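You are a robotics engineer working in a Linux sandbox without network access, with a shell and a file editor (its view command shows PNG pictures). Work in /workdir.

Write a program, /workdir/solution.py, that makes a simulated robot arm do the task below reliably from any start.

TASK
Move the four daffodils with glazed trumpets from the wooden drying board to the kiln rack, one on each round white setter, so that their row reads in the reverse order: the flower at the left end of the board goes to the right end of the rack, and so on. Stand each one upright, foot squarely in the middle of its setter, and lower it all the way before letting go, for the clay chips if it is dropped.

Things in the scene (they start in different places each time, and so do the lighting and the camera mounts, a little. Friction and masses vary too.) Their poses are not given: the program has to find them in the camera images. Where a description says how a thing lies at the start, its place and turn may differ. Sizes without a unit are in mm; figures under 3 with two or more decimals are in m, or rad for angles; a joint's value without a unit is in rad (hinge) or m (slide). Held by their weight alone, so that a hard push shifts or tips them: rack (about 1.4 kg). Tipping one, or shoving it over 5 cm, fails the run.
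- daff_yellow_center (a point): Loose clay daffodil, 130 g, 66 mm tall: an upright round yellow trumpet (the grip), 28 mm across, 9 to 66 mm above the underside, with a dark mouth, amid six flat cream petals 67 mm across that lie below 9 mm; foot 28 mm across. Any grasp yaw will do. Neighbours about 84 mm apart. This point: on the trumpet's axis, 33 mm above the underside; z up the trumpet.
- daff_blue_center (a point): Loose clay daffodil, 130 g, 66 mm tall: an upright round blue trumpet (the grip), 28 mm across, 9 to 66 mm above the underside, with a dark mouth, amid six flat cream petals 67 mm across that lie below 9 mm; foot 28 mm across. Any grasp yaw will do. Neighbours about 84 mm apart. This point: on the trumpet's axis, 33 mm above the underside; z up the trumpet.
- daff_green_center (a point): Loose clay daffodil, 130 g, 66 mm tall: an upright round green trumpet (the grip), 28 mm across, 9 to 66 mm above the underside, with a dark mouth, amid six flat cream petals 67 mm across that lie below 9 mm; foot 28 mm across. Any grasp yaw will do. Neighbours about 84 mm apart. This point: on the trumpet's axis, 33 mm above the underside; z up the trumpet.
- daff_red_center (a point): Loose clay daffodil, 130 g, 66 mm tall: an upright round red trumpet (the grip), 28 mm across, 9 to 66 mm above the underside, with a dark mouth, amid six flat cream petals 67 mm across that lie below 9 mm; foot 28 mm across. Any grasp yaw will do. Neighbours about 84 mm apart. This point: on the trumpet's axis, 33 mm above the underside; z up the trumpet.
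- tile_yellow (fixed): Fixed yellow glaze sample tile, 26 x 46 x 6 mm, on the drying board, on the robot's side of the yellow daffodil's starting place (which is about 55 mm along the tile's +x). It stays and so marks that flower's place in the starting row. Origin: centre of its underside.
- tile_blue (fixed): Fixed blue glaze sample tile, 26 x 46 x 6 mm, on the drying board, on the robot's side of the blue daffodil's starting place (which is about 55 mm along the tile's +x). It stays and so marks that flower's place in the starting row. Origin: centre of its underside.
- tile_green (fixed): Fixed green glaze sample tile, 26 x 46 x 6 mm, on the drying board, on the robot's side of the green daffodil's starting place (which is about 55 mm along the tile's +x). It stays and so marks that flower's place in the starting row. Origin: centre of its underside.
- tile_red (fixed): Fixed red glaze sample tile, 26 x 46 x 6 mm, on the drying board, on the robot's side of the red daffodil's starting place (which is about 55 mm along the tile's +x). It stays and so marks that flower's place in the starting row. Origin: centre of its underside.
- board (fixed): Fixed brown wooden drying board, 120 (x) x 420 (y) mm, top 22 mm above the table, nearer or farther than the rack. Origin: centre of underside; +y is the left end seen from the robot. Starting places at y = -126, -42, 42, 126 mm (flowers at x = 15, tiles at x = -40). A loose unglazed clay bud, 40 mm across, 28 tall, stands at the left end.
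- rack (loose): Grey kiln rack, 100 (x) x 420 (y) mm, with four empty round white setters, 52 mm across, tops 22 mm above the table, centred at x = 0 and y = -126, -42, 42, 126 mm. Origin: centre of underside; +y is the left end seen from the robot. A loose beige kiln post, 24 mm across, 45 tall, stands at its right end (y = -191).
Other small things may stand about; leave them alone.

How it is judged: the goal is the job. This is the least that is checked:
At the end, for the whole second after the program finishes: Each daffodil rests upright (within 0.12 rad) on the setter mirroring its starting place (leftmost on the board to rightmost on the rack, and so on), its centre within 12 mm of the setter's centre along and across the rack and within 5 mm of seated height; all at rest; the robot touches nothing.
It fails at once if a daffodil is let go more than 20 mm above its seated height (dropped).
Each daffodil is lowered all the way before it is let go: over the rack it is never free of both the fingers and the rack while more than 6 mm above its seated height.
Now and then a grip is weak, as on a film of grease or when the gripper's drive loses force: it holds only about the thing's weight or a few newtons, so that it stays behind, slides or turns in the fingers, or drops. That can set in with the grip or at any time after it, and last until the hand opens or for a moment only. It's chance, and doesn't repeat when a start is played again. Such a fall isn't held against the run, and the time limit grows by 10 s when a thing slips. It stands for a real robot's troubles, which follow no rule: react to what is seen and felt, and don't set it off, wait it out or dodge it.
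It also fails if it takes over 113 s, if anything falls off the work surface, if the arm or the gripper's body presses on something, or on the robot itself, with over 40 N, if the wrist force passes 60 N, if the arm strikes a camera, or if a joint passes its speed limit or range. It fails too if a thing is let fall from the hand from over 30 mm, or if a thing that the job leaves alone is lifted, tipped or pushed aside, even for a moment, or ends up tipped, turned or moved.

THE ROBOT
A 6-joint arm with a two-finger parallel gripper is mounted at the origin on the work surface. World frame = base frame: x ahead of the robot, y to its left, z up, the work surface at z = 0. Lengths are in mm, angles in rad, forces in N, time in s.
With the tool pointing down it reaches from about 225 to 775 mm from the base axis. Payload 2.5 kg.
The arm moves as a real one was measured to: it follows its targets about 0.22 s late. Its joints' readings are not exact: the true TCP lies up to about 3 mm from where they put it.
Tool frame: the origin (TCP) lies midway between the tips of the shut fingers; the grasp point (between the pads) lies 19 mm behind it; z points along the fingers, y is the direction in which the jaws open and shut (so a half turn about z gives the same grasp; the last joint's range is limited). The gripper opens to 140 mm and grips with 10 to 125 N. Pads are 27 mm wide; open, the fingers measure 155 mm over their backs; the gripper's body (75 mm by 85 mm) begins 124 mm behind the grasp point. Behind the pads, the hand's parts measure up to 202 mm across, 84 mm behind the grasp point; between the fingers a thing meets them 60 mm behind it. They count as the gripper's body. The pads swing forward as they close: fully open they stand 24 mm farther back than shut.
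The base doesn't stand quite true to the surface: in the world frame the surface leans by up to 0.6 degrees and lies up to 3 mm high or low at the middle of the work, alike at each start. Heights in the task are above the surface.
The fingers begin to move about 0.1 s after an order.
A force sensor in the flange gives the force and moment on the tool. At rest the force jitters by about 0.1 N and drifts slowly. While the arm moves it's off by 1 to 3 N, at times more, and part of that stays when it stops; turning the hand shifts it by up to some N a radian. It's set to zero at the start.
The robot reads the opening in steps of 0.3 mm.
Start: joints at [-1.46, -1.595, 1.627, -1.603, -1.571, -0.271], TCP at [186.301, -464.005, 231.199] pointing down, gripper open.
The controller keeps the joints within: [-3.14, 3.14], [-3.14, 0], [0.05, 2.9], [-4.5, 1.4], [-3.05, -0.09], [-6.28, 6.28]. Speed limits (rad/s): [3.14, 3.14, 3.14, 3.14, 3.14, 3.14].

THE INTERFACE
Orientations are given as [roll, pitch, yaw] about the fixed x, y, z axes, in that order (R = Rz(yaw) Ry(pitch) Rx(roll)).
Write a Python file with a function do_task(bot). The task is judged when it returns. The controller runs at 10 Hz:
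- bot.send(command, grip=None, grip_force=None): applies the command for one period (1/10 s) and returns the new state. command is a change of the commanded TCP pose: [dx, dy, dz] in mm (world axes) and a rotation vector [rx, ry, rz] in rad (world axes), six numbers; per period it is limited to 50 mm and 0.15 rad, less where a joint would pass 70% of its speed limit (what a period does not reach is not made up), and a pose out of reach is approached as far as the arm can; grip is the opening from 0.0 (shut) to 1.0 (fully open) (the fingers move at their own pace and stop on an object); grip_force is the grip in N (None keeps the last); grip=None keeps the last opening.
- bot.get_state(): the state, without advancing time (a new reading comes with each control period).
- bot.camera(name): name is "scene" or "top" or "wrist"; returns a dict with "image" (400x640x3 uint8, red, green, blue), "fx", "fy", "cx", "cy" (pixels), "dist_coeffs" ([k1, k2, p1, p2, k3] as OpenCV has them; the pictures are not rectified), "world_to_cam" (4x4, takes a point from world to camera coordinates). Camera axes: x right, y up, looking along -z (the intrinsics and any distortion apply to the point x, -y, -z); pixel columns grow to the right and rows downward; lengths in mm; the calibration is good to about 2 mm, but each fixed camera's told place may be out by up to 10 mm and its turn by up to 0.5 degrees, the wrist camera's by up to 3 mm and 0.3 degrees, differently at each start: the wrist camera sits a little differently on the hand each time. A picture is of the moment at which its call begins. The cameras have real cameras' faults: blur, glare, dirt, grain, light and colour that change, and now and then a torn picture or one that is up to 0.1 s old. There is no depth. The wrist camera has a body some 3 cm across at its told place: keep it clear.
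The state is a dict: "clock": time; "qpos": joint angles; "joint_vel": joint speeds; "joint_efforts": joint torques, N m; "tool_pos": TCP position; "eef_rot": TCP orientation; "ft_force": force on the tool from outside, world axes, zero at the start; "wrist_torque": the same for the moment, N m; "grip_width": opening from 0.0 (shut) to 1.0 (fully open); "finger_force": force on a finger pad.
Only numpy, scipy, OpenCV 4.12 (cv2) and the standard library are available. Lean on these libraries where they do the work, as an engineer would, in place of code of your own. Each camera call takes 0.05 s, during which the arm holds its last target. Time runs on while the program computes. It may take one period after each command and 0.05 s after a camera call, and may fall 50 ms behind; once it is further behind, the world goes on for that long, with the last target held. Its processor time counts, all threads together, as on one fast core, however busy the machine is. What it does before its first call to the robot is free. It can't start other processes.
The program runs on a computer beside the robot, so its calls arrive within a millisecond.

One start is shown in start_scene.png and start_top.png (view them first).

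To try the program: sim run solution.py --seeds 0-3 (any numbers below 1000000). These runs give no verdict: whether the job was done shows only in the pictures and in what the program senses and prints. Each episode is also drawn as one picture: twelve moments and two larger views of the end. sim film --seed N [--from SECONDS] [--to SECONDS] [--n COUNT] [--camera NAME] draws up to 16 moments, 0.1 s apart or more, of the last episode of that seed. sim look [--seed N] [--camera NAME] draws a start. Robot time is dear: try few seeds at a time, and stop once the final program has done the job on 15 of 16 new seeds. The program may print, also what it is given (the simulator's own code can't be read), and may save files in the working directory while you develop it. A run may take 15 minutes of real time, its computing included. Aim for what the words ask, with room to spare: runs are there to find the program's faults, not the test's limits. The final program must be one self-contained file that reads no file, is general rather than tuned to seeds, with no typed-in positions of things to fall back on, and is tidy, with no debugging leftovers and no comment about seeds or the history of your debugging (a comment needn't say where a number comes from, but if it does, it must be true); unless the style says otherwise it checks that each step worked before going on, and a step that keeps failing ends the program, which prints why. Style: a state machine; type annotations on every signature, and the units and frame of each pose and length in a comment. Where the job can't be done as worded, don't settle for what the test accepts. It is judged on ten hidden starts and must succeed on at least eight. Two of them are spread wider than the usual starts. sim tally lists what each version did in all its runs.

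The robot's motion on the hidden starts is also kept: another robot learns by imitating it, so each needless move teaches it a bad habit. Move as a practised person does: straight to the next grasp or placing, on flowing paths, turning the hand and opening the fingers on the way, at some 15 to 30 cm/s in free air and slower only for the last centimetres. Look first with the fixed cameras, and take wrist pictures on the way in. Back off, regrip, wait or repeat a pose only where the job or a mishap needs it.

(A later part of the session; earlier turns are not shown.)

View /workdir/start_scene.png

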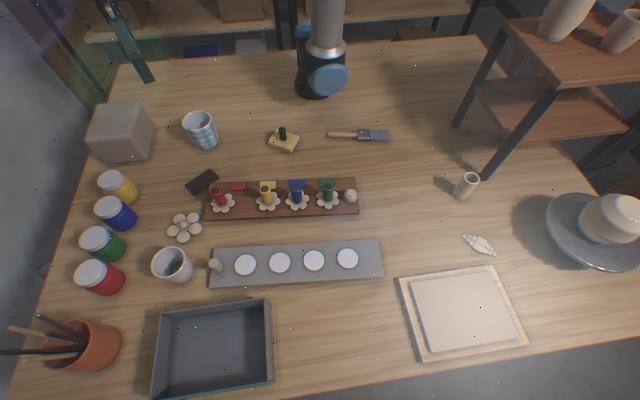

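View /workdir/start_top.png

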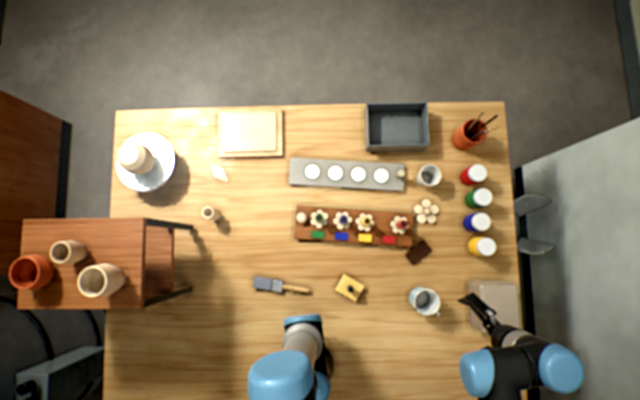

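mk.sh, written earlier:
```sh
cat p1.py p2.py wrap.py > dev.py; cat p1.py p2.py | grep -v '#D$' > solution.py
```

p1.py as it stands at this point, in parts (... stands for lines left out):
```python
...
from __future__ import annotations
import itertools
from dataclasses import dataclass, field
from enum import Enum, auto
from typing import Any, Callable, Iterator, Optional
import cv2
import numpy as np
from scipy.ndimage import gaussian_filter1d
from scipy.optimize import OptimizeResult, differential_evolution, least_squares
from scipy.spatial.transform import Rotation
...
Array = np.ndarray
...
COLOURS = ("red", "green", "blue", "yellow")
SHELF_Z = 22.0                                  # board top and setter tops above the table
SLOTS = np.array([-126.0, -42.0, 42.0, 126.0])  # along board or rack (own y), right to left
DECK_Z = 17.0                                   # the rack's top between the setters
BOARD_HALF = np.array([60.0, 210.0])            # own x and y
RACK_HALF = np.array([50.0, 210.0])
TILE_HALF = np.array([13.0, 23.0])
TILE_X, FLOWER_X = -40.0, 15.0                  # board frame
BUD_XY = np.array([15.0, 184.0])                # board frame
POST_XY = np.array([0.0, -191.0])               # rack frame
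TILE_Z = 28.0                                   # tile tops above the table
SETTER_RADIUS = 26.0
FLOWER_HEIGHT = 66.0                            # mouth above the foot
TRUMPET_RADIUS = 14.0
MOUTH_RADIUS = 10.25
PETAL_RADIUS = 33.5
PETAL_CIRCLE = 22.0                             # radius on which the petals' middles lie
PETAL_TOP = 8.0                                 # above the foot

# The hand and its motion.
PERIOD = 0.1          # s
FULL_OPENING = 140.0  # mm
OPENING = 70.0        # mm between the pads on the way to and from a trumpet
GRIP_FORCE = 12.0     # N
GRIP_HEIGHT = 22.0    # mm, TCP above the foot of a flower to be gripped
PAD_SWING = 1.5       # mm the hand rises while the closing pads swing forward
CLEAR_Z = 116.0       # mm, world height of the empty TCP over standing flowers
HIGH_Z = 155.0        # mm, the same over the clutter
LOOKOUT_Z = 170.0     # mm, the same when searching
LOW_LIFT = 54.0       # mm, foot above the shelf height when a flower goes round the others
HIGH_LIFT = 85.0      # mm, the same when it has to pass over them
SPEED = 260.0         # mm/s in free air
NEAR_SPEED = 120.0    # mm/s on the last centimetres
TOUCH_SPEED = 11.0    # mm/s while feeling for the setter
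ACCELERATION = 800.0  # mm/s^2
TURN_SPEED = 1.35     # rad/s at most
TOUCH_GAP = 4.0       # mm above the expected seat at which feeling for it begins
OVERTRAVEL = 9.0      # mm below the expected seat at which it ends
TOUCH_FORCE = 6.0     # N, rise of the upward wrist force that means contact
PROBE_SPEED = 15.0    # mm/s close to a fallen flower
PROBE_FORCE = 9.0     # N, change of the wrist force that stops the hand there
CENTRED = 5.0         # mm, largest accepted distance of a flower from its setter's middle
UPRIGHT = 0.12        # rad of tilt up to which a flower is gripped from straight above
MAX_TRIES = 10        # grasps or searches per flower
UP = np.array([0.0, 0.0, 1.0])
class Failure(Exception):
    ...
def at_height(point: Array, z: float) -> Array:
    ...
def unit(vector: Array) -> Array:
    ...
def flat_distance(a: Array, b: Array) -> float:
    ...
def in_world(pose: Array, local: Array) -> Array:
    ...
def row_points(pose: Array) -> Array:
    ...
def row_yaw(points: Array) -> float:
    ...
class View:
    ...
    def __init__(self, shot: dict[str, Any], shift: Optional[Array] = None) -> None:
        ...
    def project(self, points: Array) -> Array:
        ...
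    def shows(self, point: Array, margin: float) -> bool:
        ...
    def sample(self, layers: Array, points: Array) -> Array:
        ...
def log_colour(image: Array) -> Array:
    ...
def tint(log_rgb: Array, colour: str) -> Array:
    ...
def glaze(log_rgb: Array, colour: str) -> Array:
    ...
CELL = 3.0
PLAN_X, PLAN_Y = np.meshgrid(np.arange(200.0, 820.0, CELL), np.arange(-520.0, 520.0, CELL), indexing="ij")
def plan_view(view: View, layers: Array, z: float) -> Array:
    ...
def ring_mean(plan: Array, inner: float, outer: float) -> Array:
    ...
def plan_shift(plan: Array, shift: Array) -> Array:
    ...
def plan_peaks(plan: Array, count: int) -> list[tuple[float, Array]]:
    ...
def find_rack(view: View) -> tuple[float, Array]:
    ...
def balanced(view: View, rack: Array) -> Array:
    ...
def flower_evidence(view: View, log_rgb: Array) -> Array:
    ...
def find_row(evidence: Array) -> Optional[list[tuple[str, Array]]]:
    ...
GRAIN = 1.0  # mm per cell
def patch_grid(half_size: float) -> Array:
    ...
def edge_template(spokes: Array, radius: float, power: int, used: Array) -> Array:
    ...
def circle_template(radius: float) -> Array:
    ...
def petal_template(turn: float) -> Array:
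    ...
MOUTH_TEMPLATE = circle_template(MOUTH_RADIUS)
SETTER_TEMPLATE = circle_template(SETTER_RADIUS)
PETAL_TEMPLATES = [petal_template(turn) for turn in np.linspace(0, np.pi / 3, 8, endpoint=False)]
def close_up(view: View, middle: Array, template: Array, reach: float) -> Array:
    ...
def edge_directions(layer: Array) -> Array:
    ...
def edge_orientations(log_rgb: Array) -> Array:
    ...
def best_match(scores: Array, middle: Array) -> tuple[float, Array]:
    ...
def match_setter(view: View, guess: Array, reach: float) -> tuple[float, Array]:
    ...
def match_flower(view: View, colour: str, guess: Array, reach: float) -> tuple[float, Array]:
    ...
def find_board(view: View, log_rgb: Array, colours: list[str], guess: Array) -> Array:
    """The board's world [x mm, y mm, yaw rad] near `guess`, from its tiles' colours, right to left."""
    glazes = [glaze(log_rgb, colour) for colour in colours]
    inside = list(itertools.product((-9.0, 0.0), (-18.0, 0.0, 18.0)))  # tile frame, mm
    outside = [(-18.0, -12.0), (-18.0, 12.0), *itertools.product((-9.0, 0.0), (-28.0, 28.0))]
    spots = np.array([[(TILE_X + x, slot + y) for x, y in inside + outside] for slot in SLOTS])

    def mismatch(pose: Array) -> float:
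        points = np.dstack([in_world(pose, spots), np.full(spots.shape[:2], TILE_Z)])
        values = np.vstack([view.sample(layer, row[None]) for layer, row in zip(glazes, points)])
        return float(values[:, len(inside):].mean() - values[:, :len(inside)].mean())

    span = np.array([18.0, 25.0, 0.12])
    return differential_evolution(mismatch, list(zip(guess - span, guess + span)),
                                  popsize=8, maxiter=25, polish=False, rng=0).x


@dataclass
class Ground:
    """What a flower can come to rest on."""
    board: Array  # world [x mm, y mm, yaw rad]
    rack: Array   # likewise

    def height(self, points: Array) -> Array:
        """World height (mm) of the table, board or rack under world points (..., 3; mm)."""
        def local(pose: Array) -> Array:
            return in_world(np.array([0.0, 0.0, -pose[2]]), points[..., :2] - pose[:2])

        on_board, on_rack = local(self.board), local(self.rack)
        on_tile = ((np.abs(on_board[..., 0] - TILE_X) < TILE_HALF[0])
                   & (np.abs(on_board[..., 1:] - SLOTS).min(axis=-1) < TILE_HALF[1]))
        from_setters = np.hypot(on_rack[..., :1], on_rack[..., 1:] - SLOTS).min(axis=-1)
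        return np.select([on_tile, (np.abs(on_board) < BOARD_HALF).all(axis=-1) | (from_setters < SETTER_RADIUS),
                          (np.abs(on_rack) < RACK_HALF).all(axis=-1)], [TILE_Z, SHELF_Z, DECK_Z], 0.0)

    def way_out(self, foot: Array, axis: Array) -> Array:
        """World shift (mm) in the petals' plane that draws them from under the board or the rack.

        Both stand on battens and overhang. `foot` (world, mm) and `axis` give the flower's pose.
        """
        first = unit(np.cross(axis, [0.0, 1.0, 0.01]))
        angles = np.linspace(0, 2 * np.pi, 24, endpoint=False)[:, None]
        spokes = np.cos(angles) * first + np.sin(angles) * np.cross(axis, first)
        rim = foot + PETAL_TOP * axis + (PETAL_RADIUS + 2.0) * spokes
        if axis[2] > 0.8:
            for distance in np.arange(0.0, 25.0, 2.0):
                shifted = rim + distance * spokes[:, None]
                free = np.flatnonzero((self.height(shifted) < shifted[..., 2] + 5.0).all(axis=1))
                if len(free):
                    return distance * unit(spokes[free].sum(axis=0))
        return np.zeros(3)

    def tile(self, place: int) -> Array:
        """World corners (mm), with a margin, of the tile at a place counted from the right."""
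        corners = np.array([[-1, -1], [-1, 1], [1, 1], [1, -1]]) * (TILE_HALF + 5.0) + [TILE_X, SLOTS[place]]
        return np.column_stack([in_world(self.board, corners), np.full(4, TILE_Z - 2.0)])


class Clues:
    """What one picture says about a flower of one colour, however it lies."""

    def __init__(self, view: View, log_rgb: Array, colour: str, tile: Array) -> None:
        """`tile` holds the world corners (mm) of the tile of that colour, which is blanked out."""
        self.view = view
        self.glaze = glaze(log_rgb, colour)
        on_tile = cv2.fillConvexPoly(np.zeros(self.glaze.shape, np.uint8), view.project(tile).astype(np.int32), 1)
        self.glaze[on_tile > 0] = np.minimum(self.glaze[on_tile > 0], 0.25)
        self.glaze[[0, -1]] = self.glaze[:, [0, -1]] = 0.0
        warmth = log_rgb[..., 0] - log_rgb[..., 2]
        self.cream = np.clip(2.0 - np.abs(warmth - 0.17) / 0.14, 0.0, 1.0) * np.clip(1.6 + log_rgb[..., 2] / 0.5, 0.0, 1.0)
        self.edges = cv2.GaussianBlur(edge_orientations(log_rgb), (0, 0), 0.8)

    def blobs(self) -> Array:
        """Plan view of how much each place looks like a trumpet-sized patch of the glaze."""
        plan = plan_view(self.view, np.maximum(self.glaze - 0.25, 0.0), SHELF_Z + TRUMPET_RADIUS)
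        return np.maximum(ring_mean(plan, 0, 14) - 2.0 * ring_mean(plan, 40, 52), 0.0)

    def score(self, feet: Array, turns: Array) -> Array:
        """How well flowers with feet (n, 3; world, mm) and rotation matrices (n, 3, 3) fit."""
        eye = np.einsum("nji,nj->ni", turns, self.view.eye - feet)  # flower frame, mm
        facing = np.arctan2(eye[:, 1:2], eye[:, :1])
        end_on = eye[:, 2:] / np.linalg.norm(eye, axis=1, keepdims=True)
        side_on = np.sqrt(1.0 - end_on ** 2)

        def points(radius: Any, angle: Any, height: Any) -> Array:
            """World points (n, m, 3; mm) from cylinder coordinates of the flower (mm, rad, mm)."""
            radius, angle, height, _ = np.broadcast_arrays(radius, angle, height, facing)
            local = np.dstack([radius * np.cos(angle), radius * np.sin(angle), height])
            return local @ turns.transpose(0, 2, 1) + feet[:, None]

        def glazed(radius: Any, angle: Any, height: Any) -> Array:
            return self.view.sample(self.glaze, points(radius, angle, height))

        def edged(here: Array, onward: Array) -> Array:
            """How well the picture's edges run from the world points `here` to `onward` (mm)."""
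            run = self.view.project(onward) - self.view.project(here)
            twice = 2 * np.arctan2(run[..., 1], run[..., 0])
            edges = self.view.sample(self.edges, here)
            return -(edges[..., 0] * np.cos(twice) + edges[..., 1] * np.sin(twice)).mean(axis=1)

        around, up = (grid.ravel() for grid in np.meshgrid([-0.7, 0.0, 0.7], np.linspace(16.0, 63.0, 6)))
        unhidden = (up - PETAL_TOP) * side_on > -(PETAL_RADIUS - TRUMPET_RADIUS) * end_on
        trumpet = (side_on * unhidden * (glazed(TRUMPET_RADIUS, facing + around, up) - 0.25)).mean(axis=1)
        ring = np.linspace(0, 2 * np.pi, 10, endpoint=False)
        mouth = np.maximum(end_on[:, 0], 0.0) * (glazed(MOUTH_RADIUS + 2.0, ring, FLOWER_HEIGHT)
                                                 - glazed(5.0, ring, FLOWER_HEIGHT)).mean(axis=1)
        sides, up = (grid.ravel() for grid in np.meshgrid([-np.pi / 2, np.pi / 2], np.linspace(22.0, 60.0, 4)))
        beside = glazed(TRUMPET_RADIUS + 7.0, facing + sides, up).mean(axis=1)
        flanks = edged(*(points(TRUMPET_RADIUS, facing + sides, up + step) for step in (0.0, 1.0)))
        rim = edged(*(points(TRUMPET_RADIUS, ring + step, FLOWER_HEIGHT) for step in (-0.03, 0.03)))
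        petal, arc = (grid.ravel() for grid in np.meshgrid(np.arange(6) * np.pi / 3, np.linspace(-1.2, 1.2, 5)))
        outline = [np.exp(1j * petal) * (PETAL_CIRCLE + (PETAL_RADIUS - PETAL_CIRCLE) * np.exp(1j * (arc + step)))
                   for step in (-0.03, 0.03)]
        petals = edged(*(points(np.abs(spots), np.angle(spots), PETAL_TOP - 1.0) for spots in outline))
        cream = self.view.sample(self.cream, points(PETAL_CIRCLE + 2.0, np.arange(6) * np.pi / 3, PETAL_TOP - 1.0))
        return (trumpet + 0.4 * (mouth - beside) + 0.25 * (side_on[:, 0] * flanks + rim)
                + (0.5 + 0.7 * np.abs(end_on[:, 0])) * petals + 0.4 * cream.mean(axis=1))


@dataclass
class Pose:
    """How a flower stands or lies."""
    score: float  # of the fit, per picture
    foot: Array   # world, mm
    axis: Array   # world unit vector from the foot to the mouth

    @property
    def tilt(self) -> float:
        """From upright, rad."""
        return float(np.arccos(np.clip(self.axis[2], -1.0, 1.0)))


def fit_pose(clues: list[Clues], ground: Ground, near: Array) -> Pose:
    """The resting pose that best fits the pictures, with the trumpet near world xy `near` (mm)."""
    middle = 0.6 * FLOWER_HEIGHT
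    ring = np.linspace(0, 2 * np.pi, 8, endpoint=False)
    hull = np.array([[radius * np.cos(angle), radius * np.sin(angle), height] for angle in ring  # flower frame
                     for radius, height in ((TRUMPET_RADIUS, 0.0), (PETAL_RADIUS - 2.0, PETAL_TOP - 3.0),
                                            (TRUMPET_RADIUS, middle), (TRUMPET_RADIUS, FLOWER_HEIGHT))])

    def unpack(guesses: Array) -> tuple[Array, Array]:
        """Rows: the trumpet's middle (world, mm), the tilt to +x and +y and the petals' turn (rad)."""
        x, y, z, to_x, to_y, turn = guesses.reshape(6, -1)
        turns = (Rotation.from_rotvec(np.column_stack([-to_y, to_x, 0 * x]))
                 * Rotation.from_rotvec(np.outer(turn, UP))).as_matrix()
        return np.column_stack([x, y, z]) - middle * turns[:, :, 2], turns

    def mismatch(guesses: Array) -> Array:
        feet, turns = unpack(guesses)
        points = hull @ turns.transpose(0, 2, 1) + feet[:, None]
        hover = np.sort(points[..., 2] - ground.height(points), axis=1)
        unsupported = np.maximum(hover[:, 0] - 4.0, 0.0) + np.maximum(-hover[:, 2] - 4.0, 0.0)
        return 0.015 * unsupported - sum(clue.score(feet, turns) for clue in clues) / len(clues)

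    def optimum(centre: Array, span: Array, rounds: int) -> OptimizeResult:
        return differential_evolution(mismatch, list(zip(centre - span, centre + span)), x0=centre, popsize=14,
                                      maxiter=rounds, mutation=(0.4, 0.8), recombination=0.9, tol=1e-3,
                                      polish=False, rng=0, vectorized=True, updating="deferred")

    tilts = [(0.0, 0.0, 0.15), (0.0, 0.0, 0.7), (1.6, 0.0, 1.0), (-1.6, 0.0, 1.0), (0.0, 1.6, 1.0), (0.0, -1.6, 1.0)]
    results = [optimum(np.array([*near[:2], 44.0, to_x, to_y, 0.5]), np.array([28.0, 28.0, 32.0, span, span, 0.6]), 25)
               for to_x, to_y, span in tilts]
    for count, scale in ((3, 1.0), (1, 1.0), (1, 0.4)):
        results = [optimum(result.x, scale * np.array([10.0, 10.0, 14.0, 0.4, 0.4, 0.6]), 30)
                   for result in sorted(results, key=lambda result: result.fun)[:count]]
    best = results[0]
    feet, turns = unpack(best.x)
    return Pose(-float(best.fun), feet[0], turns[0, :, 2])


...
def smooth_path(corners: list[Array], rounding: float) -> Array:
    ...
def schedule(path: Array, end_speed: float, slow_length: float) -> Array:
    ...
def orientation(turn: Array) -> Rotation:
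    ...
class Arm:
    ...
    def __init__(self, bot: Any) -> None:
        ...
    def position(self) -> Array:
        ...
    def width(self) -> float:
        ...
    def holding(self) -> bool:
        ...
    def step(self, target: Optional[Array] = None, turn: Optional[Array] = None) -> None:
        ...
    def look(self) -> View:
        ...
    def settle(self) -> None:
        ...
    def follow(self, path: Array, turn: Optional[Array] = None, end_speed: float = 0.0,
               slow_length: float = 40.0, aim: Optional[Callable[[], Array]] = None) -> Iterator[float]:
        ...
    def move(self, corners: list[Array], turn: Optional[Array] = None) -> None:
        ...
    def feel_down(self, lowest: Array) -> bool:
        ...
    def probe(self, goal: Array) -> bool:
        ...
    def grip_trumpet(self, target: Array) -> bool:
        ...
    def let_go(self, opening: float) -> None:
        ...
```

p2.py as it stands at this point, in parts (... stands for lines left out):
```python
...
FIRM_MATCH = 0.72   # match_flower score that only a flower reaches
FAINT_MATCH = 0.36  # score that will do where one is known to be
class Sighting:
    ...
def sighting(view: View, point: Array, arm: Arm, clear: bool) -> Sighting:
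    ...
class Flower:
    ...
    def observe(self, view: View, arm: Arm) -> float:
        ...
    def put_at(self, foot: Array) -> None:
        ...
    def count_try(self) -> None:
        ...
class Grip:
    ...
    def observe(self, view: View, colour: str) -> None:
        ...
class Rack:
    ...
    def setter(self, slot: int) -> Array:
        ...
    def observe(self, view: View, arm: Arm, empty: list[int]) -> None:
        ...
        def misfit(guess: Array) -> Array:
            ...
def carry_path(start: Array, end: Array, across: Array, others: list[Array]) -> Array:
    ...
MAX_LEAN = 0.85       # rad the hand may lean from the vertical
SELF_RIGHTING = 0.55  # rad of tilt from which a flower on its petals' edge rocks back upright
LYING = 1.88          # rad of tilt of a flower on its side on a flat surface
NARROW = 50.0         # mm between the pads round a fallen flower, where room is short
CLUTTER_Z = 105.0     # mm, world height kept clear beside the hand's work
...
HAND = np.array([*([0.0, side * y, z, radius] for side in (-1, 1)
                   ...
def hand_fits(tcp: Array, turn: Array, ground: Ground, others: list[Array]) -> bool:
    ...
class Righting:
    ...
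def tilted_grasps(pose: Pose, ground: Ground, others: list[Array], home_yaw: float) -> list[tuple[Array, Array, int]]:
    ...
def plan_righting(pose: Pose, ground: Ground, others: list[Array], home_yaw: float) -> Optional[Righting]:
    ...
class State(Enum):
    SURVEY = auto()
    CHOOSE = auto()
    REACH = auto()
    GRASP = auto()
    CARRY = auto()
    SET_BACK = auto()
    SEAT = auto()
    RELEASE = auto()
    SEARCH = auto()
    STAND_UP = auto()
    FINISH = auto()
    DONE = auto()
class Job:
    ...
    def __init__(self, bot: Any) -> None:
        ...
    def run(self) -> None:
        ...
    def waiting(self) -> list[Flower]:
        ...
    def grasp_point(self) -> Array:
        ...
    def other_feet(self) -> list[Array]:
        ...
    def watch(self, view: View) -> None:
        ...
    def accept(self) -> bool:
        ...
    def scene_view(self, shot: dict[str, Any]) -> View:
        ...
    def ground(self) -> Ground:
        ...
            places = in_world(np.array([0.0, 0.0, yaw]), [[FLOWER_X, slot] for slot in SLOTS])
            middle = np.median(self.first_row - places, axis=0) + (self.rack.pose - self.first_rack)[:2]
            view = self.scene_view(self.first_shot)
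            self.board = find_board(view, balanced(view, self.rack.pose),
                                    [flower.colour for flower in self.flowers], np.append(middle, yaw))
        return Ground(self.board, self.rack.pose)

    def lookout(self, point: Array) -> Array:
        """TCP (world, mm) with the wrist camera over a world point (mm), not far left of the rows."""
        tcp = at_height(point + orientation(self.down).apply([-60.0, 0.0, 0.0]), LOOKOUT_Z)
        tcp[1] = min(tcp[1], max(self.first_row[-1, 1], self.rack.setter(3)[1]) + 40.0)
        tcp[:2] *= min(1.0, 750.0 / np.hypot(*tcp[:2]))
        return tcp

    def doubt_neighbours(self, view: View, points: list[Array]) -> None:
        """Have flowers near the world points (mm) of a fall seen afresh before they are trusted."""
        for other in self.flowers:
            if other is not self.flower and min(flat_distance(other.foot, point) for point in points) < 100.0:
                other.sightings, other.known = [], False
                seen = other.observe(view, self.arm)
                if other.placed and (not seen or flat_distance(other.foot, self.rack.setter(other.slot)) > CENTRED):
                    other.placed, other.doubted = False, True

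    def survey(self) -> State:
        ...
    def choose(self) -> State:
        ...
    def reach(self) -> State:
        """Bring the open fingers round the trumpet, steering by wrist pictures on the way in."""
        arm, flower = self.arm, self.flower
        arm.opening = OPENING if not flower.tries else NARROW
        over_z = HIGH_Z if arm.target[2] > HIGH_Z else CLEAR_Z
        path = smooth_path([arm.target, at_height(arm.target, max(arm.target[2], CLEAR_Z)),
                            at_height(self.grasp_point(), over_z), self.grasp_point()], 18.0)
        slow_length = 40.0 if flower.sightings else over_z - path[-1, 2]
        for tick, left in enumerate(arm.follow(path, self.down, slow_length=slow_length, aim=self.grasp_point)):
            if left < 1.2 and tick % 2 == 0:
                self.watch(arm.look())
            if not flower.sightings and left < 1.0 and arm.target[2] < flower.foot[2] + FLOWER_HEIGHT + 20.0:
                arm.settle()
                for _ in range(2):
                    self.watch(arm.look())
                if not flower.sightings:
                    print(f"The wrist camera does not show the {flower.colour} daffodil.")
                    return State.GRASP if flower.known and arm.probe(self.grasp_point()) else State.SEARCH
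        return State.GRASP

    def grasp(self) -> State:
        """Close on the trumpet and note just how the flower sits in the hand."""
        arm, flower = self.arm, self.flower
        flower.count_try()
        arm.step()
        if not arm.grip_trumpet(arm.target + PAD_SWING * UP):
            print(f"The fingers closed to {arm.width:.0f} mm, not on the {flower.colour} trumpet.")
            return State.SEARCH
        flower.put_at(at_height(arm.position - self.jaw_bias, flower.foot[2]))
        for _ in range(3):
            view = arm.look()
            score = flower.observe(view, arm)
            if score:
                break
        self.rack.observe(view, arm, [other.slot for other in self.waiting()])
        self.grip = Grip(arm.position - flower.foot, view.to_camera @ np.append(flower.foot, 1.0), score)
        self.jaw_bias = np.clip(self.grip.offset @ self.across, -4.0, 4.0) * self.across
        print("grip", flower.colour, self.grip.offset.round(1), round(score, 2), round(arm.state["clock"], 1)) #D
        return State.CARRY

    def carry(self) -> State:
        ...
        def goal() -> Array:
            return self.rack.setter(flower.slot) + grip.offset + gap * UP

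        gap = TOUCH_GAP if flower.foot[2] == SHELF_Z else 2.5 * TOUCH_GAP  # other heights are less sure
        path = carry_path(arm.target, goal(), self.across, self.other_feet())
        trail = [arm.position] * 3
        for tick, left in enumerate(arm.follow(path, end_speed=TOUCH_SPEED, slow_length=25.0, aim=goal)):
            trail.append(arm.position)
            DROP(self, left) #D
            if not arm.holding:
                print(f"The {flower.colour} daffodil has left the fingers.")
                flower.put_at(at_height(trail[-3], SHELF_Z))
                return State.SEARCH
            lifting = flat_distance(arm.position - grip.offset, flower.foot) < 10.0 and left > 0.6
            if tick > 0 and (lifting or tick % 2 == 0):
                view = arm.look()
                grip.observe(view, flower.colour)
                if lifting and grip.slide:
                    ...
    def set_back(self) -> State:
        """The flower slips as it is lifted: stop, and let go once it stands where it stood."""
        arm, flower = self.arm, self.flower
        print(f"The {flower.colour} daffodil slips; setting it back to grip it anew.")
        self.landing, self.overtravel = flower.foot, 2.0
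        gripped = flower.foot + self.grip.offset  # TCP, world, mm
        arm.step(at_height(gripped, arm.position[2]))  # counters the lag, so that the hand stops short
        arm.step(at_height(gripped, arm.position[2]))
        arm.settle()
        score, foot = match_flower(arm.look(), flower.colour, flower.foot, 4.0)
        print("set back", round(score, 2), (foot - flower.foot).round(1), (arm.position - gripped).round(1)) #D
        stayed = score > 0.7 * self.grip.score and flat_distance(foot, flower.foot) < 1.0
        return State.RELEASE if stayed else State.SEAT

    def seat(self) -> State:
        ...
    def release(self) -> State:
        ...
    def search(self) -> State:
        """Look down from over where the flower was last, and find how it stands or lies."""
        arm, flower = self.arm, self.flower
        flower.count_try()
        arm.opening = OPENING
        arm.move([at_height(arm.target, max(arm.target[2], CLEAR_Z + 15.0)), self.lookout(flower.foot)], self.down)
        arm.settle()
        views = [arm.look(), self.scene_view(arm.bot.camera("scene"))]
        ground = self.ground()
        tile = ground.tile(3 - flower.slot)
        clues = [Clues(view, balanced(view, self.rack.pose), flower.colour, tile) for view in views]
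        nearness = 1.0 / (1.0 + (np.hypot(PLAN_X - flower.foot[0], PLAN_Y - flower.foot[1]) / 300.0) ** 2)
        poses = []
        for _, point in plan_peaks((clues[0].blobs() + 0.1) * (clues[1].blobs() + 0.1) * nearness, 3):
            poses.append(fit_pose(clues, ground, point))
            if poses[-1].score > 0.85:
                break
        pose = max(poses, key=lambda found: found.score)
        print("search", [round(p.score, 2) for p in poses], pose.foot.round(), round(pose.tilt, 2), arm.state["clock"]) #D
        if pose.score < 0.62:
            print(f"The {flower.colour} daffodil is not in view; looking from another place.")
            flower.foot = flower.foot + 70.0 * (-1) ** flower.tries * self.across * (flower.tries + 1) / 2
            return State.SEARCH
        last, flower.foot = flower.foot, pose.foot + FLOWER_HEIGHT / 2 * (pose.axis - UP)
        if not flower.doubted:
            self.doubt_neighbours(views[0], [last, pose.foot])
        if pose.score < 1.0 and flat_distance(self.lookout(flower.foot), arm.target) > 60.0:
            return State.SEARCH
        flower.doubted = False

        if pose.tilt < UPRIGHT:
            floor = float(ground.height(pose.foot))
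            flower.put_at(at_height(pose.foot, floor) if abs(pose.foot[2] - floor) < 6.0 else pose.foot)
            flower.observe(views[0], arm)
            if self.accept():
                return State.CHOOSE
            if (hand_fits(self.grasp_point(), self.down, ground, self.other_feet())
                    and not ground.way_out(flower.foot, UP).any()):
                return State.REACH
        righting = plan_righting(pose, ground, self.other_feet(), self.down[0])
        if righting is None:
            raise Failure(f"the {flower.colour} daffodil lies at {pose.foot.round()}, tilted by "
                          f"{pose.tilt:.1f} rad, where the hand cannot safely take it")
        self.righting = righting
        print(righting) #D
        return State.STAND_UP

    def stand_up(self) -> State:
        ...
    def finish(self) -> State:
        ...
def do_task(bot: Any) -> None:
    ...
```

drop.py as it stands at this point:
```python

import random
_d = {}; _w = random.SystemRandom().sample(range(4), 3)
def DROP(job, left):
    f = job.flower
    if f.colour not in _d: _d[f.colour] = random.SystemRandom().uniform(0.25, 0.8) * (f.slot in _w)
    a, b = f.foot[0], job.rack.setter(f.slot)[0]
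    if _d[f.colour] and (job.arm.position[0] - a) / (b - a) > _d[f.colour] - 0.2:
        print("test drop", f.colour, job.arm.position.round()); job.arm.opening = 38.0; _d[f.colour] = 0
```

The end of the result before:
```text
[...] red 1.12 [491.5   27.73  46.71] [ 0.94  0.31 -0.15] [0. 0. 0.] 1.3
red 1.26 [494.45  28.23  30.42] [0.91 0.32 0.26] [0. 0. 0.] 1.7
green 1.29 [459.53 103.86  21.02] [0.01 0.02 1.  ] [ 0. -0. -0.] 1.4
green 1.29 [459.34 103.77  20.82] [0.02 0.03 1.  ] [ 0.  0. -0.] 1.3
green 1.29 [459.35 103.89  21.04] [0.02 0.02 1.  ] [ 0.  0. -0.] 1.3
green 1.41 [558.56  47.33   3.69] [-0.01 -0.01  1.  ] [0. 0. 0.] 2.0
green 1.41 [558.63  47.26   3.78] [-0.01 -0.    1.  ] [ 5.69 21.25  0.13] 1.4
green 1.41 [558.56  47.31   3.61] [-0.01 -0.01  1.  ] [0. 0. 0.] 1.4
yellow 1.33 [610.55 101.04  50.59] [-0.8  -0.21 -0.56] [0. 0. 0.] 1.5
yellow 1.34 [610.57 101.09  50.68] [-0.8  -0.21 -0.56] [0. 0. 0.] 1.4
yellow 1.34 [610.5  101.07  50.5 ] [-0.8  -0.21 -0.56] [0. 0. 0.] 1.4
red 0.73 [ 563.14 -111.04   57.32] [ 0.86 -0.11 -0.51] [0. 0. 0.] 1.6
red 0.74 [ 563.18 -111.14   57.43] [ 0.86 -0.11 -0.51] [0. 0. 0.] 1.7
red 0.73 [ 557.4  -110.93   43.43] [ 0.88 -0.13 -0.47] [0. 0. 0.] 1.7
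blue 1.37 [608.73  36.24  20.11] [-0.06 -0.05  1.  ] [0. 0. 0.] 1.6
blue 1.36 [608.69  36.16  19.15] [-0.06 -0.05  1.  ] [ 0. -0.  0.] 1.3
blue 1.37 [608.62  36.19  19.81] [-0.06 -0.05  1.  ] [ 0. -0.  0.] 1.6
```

```bash
cd /workdir; python3 - <<'E'
s=open('p1.py').read()
def rep(a,b,n=1):
    global s
    assert s.count(a)>=1,a
    s=s.replace(a,b)
a=s.index("        if axis[2] > 0.8:");b=s.index("    def tile(self")
s=s[:a]+'''        distances = np.arange(0.0, 25.0, 2.0)
        shifted = rim + distances[:, None, None, None] * spokes[:, None]
        caught = (self.height(shifted) > shifted[..., 2] + 5.0).sum(axis=2)  # by distance and direction
        best = (caught.min(axis=1) + distances / 10.0).argmin()
        if axis[2] < 0.8 or best == 0:
            return np.zeros(3)
        return (distances[best] + 2.0) * unit(spokes[caught[best] == caught[best].min()].sum(axis=0))

'''+s[b:]
rep("for count, scale in ((3, 1.0), (1, 1.0), (1, 0.4)):","for count, scale in ((3, 1.3), (2, 1.0), (1, 0.4)):")
open('p1.py','w').write(s)
s=open('p2.py').read()
a=s.index("        arm.opening = OPENING\n        arm.move([at_height(arm.target, max(arm.target[2], CLEAR_Z + 15.0))");b=s.index("        if pose.tilt < UPRIGHT:\n            floor")
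s=s[:a]+'''        arm.opening = OPENING
        arm.move([at_height(arm.target, max(arm.target[2], CLEAR_Z + 15.0)), self.lookout(flower.foot)], self.down)
        arm.settle()
        view, ground = arm.look(), self.ground()
        clues = [self.clues(view), self.clues(self.scene_view(arm.bot.camera("scene")))]
        nearness = 1.0 / (1.0 + (np.hypot(PLAN_X - flower.foot[0], PLAN_Y - flower.foot[1]) / 300.0) ** 2)
        poses = []
        for _, point in plan_peaks((clues[0].blobs() + 0.1) * (clues[1].blobs() + 0.1) * nearness, 3):
            poses.append(fit_pose(clues, ground, point))
            if poses[-1].score > 0.85:
                break
        pose = max(poses, key=lambda found: found.score)
        print("search", [round(p.score, 2) for p in poses], pose.foot.round(), pose.axis.round(2), arm.state["clock"]) #D
        if not flower.doubted:
            self.doubt_neighbours(view, [flower.foot, pose.foot])
        if pose.tilt > UPRIGHT or pose.score < 1.1:  # a second viewpoint settles its height and tilt
            side = self.across * np.sign((arm.target - pose.trumpet) @ self.across)
            arm.move([self.lookout(pose.trumpet - 70.0 * side)])
            arm.settle()
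            view = arm.look()
            clues = [clue for clue in (*clues, self.clues(view)) if clue.view.shows(pose.trumpet, 10)]
            pose = fit_pose(clues or [self.clues(view)], ground, pose.trumpet)
            print("again", round(pose.score, 2), pose.foot.round(), pose.axis.round(2), arm.state["clock"]) #D
        if pose.score < 0.7:
            print(f"The {flower.colour} daffodil is not clearly in view; looking from another place.")
            flower.foot = flower.foot + 45.0 * (-1) ** flower.tries * flower.tries ** 0.5 * self.across
            return State.SEARCH
        flower.foot, flower.doubted = at_height(pose.trumpet, SHELF_Z), False

'''+s[b:]
rep("flower.observe(views[0], arm)","flower.observe(view, arm)")
rep('''    def lookout(self''','''    def clues(self, view: View) -> Clues:
        """What a picture says about the present flower."""
        return Clues(view, balanced(view, self.rack.pose), self.flower.colour, self.ground().tile(3 - self.flower.slot))

    def lookout(self''')
rep('''        score, foot = match_flower(arm.look(), flower.colour, flower.foot, 4.0)
''','''        view = arm.look()
        self.grip.observe(view, flower.colour)
        score, foot = match_flower(view, flower.colour, flower.foot, 4.0)
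''')
rep('''        stayed = score > 0.7 * self.grip.score and flat_distance(foot, flower.foot) < 1.0
''','''        stayed = (score > 0.7 * self.grip.score and flat_distance(foot, flower.foot) < 1.0
                  and self.grip.slide > arm.position[2] - gripped[2] - 6.0)
''')
rep("min(flat_distance(other.foot, point) for point in points) < 100.0","min(flat_distance(other.foot, point) for point in points) < 80.0")
open('p2.py','w').write(s)
s=open('p1.py').read()
rep('''    @property
    def tilt(self)''','''    @property
    def trumpet(self) -> Array:
        """Middle of the trumpet, world, mm."""
        return self.foot + TRUMPET_MIDDLE * self.axis

    @property
    def tilt(self)''')
rep("    middle = 0.6 * FLOWER_HEIGHT\n","");rep("(TRUMPET_RADIUS, middle)","(TRUMPET_RADIUS, TRUMPET_MIDDLE)");rep("- middle * turns","- TRUMPET_MIDDLE * turns")
rep("MOUTH_RADIUS = ","TRUMPET_MIDDLE = 38.0                           # above the foot\nMOUTH_RADIUS = ")
open('p1.py','w').write(s)
s=open('drop.py').read();rep("range(4), 3)","range(4), 2)");open('drop.py','w').write(s)
E
sh mk.sh; sim run devdrop.py --seeds 9-12
```

```text
seed 9: stopped at 113.01 s: out of time (113.01 s, 17.45 s of it while the program computed)
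  peaks (forces smoothed over 0.04 s; joint_speed as a share of its limit): {'wrist_N': 28.2, 'joint_speed': 0.65}
  printed:
    grip yellow [ 2.3 -0.1 23.4] 1.17 4.7
    test drop yellow [609.  28.  97.]
    The yellow daffodil has left the fingers.
    search [1.26] [557.  71.  17.] [-0.98 -0.02  0.19] 7.2583
    again 1.28 [564.  69.  36.] [-1.   -0.02 -0.06] 10.85
    Righting(grasp=array([530.95206302,  68.58615086,  20.42032997]), grasp_turn=array([0.01980912, 0.6       ]), drag=array([0., 0., 0.]), stand=array([647.18124812,  -2.56117761,  55.24524181]), stand_turn=array([-0.97196188, -0.85      ]), spot=array([658.11124755, -18.57753979,  22.        ]))
    Standing the yellow daffodil up again.
    held True [531.  69.  34.] [-2.  3. -1.] 26.892
    stand touch [ 0.3 -0.1  2. ] 31.7
    search [1.34] [652. -14.  19.] [ 0.02 -0.    1.  ] 36.0
    grip yellow [ 2.4 -0.5 24.4] 1.12 39.0
    touch True [ 1.   0.  -1.2]
    The yellow daffodil stands 0.7 mm from the middle of its setter.
    grip green [ 2.4 -0.5 24.6] 1.1 44.8
    touch True [ 1.4 -0.2 -0.7]
    The green daffodil stands 0.9 mm from the middle of its setter.
    grip red [ 2.1 -0.2 24.6] 1.13 50.2
    test drop red [578.  90. 100.]
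    The red daffodil has left the fingers.
    search [1.04] [558.  44.   8.] [0.1  0.01 0.99] 54.0417
    again 1.13 [558.  43.   4.] [0.09 0.01 1.  ] 57.8417
    Righting(grasp=array([562.81202189,  41.88241932,  37.65168497]), grasp_turn=array([-1.57079633,  0.1       ]), drag=array([-1.79190421e+01, -1.70517970e-02,  1.70517970e+00]), stand=array([660.21700985,  37.27075538,  55.58317971]), stand_turn=array([-1.49556065,  0.00486017]), spot=array([655.15995149,  41.34983168,  22.        ]))
    Standing the red daffodil up again.
    held False [562.  42.  41.] [ 19.  -0. -13.] 27.863999999999997
    The red daffodil did not come along.
    search [0.99] [558.  43.   7.] [0.1  0.01 0.99] 71.55
    again 1.12 [558.  43.   2.] [0.09 0.01 1.  ] 75.075
    Righting(grasp=array([562.55913965,  41.66888725,  35.90339908]), grasp_turn=array([-1.57079633,  0.1       ]), drag=array([-1.59279448e+01, -1.51668833e-02,  1.51668833e+00]), stand=array([660.19940181,  37.53744537,  55.60483581]), stand_turn=array([-1.49556065,  0.00419101]), spot=array([655.15995149,  41.34983168,  22.        ]))
    Standing the red daffodil up again.
    held False [562.  42.  39.] [ 18.  -2. -12.] 27.863999999999997
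    The red daffodil did not come along.
    search [1.01] [558.  43.   8.] [0.09 0.01 1.  ] 88.5917
    again 1.14 [558.  43.   2.] [0.09 0.01 1.  ] 91.7583
    Righting(grasp=array([562.07430148,  42.42894775,  36.22465236]), grasp_turn=array([-1.57079633,  0.05      ]), drag=array([-1.59404691e+01, -1.37885987e-02,  1.37885987e+00]), stand=array([659.70231896,  38.40766339,  55.67481262]), stand_turn=array([-1.49556065, -0.0367543 ]), spot=array([655.15995149,  41.34983168,  22.        ]))
    Standing the red daffodil up again.
    held False [561.  42.  39.] [ 18.  -1. -13.] 27.863999999999997
    The red daffodil did not come along.
    search [0.99] [558.  43.   8.] [0.08 0.01 1.  ] 105.2083
    again 1.12 [557.  43.   1.] [0.09 0.01 1.  ] 108.3583
    Righting(grasp=array([561.86276104,  41.53574604,  35.28142602]), grasp_turn=array([-1.57079633,  0.1       ]), drag=array([-1.59296495e+01, -1.49868063e-02,  1.49868063e+00]), stand=array([660.14505271,  37.5117432 ,  55.61018569]), stand_turn=array([-1.49556065,  0.00547776]), spot=array([655.15995149,  41.34983168,  22.        ]))
    Standing the red daffodil up again.
    d/run1799227566560747202.pkl
seed 10: ran (79.87 s, 9.77 s of it while the program computed)
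  peaks (forces smoothed over 0.04 s; joint_speed as a share of its limit): {'wrist_N': 19.82, 'joint_speed': 0.42}
  printed:
    grip red [-1.   0.2 23.4] 1.31 3.5
    test drop red [ 504. -294.   96.]
    The red daffodil has left the fingers.
    search [1.31] [ 553. -228.   31.] [ 0.96  0.28 -0.07] 5.9417
    again 1.33 [ 552. -229.   36.] [ 0.96  0.28 -0.08] 8.6833
    Righting(grasp=array([ 575.36855739, -222.35799403,   21.78763307]), grasp_turn=array([-2.85860056,  0.75      ]), drag=array([0., 0., 0.]), stand=array([ 498.71374945, -290.72312948,   47.11556826]), stand_turn=array([-2.63000003, -0.85      ]), spot=array([ 486.65871479, -297.49144682,   22.        ]))
    Standing the red daffodil up again.
    held True [ 575. -222.   35.] [ 1.  2. -3.] 26.892
    stand touch [ 0.9 -0.4  2.4] 24.4583
    search [1.62] [ 493. -292.   23.] [-0.01 -0.01  1.  ] 28.5583
    grip red [-0.8  0.2 23.2] 1.29 31.6
    touch True [ 0.8 -0.2 -0.8]
    The red daffodil stands 0.8 mm from the middle of its setter.
    grip blue [-1.2 -0.1 23.3] 1.27 37.3
    touch True [ 0.5 -0.2 -0.2]
    The blue daffodil stands 0.4 mm from the middle of its setter.
    grip yellow [-0.9  0.1 23.7] 1.28 42.1
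    test drop yellow [ 580. -167.   99.]
    The yellow daffodil has left the fingers.
    search [1.39] [ 615. -195.   21.] [-0.27  0.1   0.96] 45.0917
    again 1.52 [ 615. -195.   17.] [-0.26  0.1   0.96] 47.6167
    Righting(grasp=array([ 607.33533288, -192.37837229,   42.13151264]), grasp_turn=array([-0.36661568,  0.25      ]), drag=array([0., 0., 0.]), stand=array([ 495.37818834, -177.54606357,   48.01084231]), stand_turn=array([-0.53560493, -0.03681633]), spot=array([ 495.8846431 , -177.84662977,   22.        ]))
    Standing the yellow daffodil up again.
    held True [ 607. -192.   55.] [ 0. -2. -2.] 27.215999999999998
    stand touch [ 0.5 -0.4 -1.3] 62.175
    search [1.58] [ 499. -175.   23.] [-0.01 -0.01  1.  ] 65.475
    grip yellow [-0.9  0.2 23.3] 1.2 68.8
    touch True [ 0.5 -0.3  0. ]
    The yellow daffodil stands 0.6 mm from the middle of its setter.
    grip green [-0.9 -0.3 23.4] 1.16 73.9
    touch True [ 0.3 -0.2  0.7]
    The green daffodil stands 0.3 mm from the middle of its setter.
    All four daffodils stand on their setters in the reverse order.
    d/run1799227524473926905.pkl
seed 11: stopped at 133.01 s: out of time (133.01 s, 22.07 s of it while the program computed)
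  peaks (forces smoothed over 0.04 s; joint_speed as a share of its limit): {'wrist_N': 52.39, 'joint_speed': 0.42}
  printed:
    grip red [ 2.1  0.  23.5] 1.34 3.9
    test drop red [507. -49.  97.]
    The red daffodil has left the fingers.
    search [1.14] [546.  12.   5.] [ 0.19 -0.01  0.98] 6.3667
    again 1.31 [546.  13.   1.] [ 0.18 -0.02  0.98] 8.9833
    Righting(grasp=array([551.63217095,  12.71256076,  26.6769959 ]), grasp_turn=array([-0.12412013, -0.15      ]), drag=array([-11.68906108,   1.54393545,   2.23206506]), stand=array([ 456.98453088, -103.20310013,   48.01100989]), stand_turn=array([-0.06523567,  0.03709978]), spot=array([ 456.39233283, -103.1644128 ,   22.        ]))
    Standing the red daffodil up again.
    held False [550.  13.  28.] [13. -1. -6.] 27.215999999999998
    The red daffodil did not come along.
    search [1.22] [547.  17.   4.] [ 0.19 -0.02  0.98] 22.6667
    again 1.38 [547.  18.   1.] [ 0.19 -0.03  0.98] 25.1667
    Righting(grasp=array([551.89043523,  17.03331564,  26.75473058]), grasp_turn=array([-0.14168638, -0.2       ]), drag=array([-21.39582007,   2.82859315,   4.26824838]), stand=array([ 456.31664611, -103.15946831,   48.00017978]), stand_turn=array([-0.06523567, -0.00474052]), spot=array([ 456.39233283, -103.1644128 ,   22.        ]))
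    Standing the red daffodil up again.
    held False [549.  17.  29.] [13. -2. -6.] 27.215999999999998
    The red daffodil did not come along.
    search [1.22] [548.  22.   3.] [ 0.18 -0.03  0.98] 38.3417
    again 1.37 [548.  22.   1.] [ 0.18 -0.03  0.98] 41.0333
    Righting(grasp=array([553.02637261,  21.19235568,  26.90901459]), grasp_turn=array([-0.15414234, -0.15      ]), drag=array([-20.38800666,  11.95681625,   4.16698089]), stand=array([ 456.98836537, -103.20335063,   48.01115298]), stand_turn=array([-0.06523567,  0.03734012]), spot=array([ 456.39233283, -103.1644128 ,   22.        ]))
    Standing the red daffodil up again.
    held False [549.  23.  29.] [12. -3. -7.] 27.215999999999998
    The red daffodil did not come along.
    search [1.25] [548.  27.   5.] [ 0.17 -0.03  0.99] 54.675
    again 1.35 [548.  27.   2.] [ 0.18 -0.03  0.98] 57.3333
    Righting(grasp=array([553.03696885,  26.25927027,  27.80391933]), grasp_turn=array([-0.16274108, -0.15      ]), drag=array([-13.65618837,   1.80210167,   2.50218882]), stand=array([ 456.86774077, -103.19547042,   48.00709461]), stand_turn=array([-0.06523567,  0.02978073]), spot=array([ 456.39233283, -103.1644128 ,   22.        ]))
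    Standing the red daffodil up again.
    held False [550.  27.  30.] [12. -2. -6.] 27.215999999999998
    The red daffodil did not come along.
    search [1.22] [549.  31.   5.] [ 0.17 -0.02  0.99] 70.8583
    again 1.36 [548.  32.   1.] [ 0.18 -0.02  0.98] 73.2583
    Righting(grasp=array([553.02541903,  30.91031492,  26.252408  ]), grasp_turn=array([-0.11999731, -0.15      ]), drag=array([-25.35932407,   3.34703644,   4.65854373]), stand=array([ 456.87377239, -103.19586446,   48.00727582]), stand_turn=array([-0.06523567,  0.03015868]), spot=array([ 456.39233283, -103.1644128 ,   22.        ]))
    Standing the red daffodil up again.
    held False [549.  31.  28.] [13. -1. -6.] 27.215999999999998
    The red daffodil did not come along.
    search [1.24] [547.  36.   4.] [ 0.17 -0.02  0.98] 86.5917
    again 1.35 [547.  36.   2.] [ 0.18 -0.02  0.98] 89.2167
    Righting(grasp=array([552.16214439,  35.16803274,  27.90759618]), grasp_turn=array([-0.11844824, -0.15      ]), drag=array([-19.68578161,  -0.03531113,   3.53111253]), stand=array([ 456.85128486, -103.19439539,   48.00661186]), stand_turn=array([-0.06523567,  0.02874961]), spot=array([ 456.39233283, -103.1644128 ,   22.        ]))
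    Standing the red daffodil up again.
    held True [533.  35.  44.] [ 6. -1. -2.] 27.215999999999998
    stand touch [ 0.8 -0.2  1.8] 105.625
    search [1.63] [ 481. -100.   24.] [-0.01 -0.01  1.  ] 109.625
    grip red [ 2.   0.1 23.4] 1.15 112.9
    touch True [ 0.7  0.1 -1. ]
    The red daffodil stands 0.6 mm from the middle of its setter.
    grip yellow [ 1.9  0.1 23.5] 1.17 119.2
       slide 16.6 1.21 1.17
    The yellow daffodil slips; setting it back to grip it anew.
       slide 41.6 1.27 1.17
    set back 1.26 [-0.1  0.1  0. ] [ 0.1  0.  27.4]
    grip yellow [ 2.  -0.  23.7] 1.18 121.4
    touch True [ 0.5  0.  -0.4]
    The yellow daffodil stands 0.4 mm from the middle of its setter.
    grip green [ 1.9 -0.1 23.4] 1.27 126.5
    test drop green [574.  66.  99.]
    The green daffodil has left the fingers.
    search [1.55] [630.  54.  23.] [-0. -0.  1.] 129.3667
    The green daffodil stands 4.9 mm from the middle of its setter.
    d/run1799227592666314735.pkl
seed 12: stopped at 113.01 s: out of time (113.01 s, 29.02 s of it while the program computed)
  peaks (forces smoothed over 0.04 s; joint_speed as a share of its limit): {'wrist_N': 14.22, 'joint_speed': 0.24}
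  printed:
    grip yellow [ 1.  -0.6 23.4] 0.73 4.1
    test drop yellow [532. -62.  98.]
    The yellow daffodil has left the fingers.
    search [0.74, 1.07] [560.   2.  -2.] [0.08 0.   1.  ] 7.2167
    again 1.17 [559.   2.   2.] [0.08 0.   1.  ] 11.9833
    Righting(grasp=array([563.52444181,   1.6064825 ,  35.38271483]), grasp_turn=array([-1.57079633,  0.05      ]), drag=array([-1.19571057e+01, -1.01366702e-02,  1.01366702e+00]), stand=array([ 644.59783997, -268.94904006,   55.66581816]), stand_turn=array([-1.65337602, -0.0346304 ]), spot=array([ 640.67734251, -265.11418983,   22.        ]))
    Standing the yellow daffodil up again.
    held False [562.   2.  37.] [11.  1. -8.] 27.863999999999997
    The yellow daffodil did not come along.
    search [1.06] [559.   2.  -2.] [0.09 0.   1.  ] 22.5667
    again 1.29 [559.   1.  -0.] [0.1  0.01 1.  ] 25.4
    Righting(grasp=array([5.63690515e+02, 1.93047706e-01, 3.37194991e+01]), grasp_turn=array([-1.57079633,  0.1       ]), drag=array([-11.84501316,   1.55487815,   1.13049426]), stand=array([ 645.07994903, -270.01662593,   55.56955345]), stand_turn=array([-1.65337602,  0.00379834]), spot=array([ 640.67734251, -265.11418983,   22.        ]))
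    Standing the yellow daffodil up again.
    held False [562.   1.  35.] [11. -1. -9.] 27.863999999999997
    The yellow daffodil did not come along.
    search [1.0] [559.   3.  -3.] [ 0.09 -0.01  1.  ] 35.925
    again 1.21 [559.   2.   0.] [ 0.1 -0.   1. ] 38.6583
    Righting(grasp=array([5.63868310e+02, 1.25094845e-01, 3.41800816e+01]), grasp_turn=array([-1.57079633,  0.1       ]), drag=array([-11.84189739,   1.55472483,   1.16288296]), stand=array([ 645.11350021, -270.52868778,   55.51162623]), stand_turn=array([-1.65337602,  0.00244899]), spot=array([ 640.67734251, -265.11418983,   22.        ]))
    Standing the yellow daffodil up again.
    held False [562.   0.  35.] [11. -1. -9.] 27.863999999999997
    The yellow daffodil did not come along.
    search [0.98] [559.   2.  -2.] [ 0.07 -0.    1.  ] 49.4833
    again 1.24 [559.   2.  -1.] [ 0.09 -0.    1.  ] 51.6417
    Righting(grasp=array([5.63883688e+02, 4.52522436e-02, 3.32803686e+01]), grasp_turn=array([-1.57079633,  0.1       ]), drag=array([-13.82474818,   1.81480414,   1.25810325]), stand=array([ 644.79837826, -270.17902137,   55.58653058]), stand_turn=array([-1.65337602,  0.00937478]), spot=array([ 640.67734251, -265.11418983,   22.        ]))
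    Standing the yellow daffodil up again.
    held False [562.   0.  35.] [ 11.  -0. -10.] 27.863999999999997
    The yellow daffodil did not come along.
    search [1.03] [559.   3.  -3.] [ 0.09 -0.02  1.  ] 61.5083
    again 1.24 [559.   2.   0.] [ 0.09 -0.01  1.  ] 64.0167
    Righting(grasp=array([ 5.63941756e+02, -1.74556417e-01,  3.40353052e+01]), grasp_turn=array([-1.57079633,  0.1       ]), drag=array([-13.81925802,   1.81425867,   1.31779101]), stand=array([ 644.95864185, -270.52630798,   55.53055461]), stand_turn=array([-1.65337602,  0.0054583 ]), spot=array([ 640.67734251, -265.11418983,   22.        ]))
    Standing the yellow daffodil up again.
    held False [562.   0.  35.] [11. -0. -9.] 27.863999999999997
    The yellow daffodil did not come along.
    search [1.0] [559.   2.  -3.] [ 0.09 -0.01  1.  ] 74.1167
    again 1.24 [559.   2.  -1.] [ 0.08 -0.01  1.  ] 77.25
    Righting(grasp=array([563.70564354,   0.63547075,  33.29295694]), grasp_turn=array([-1.57079633,  0.05      ]), drag=array([-13.83026312,   1.81550855,   1.19488528]), stand=array([ 644.56564061, -269.58979945,   55.60673559]), stand_turn=array([-1.65337602, -0.0354765 ]), spot=array([ 640.67734251, -265.11418983,   22.        ]))
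    Standing the yellow daffodil up again.
    held False [562.   1.  35.] [11. -1. -9.] 27.863999999999997
    The yellow daffodil did not come along.
    search [1.04] [559.   3.  -2.] [ 0.09 -0.    1.  ] 87.7083
    again 1.27 [559.   2.  -0.] [ 0.09 -0.    1.  ] 90.3083
    Righting(grasp=array([5.63868167e+02, 1.02477366e-01, 3.33737229e+01]), grasp_turn=array([-1.57079633,  0.1       ]), drag=array([-13.82149688,   1.81446175,   1.2938132 ]), stand=array([ 644.90971987, -270.3179734 ,   55.55906861]), stand_turn=array([-1.65337602,  0.00690069]), spot=array([ 640.67734251, -265.11418983,   22.        ]))
    Standing the yellow daffodil up again.
    held False [562.   0.  35.] [10. -1. -9.] 27.863999999999997
    The yellow daffodil did not come along.
    search [1.03] [559.   3.  -2.] [ 0.09 -0.02  1.  ] 100.1667
    again 1.26 [559.   2.  -0.] [ 0.1  -0.01  1.  ] 103.375
    Righting(grasp=array([ 5.63940603e+02, -6.80226297e-02,  3.33753137e+01]), grasp_turn=array([-1.57079633,  0.1       ]), drag=array([-11.84032016,   1.55459291,   1.17900783]), stand=array([ 645.14052594, -270.74321797,   55.4836043 ]), stand_turn=array([-1.65337602e+00,  1.38333890e-03]), spot=array([ 640.67734251, -265.11418983,   22.        ]))
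    Standing the yellow daffodil up again.
    held False [562.   0.  35.] [11. -1. -8.] 27.863999999999997
    The yellow daffodil did not come along.
    d/run1799227553972524549.pkl
seed 9 drawn, picture: /workdir/pics/film_32_9.png
seed 10 drawn, picture: /workdir/pics/film_32_10.png
seed 11 drawn, picture: /workdir/pics/film_32_11.png
seed 12 drawn, picture: /workdir/pics/film_32_12.png
4 run
```

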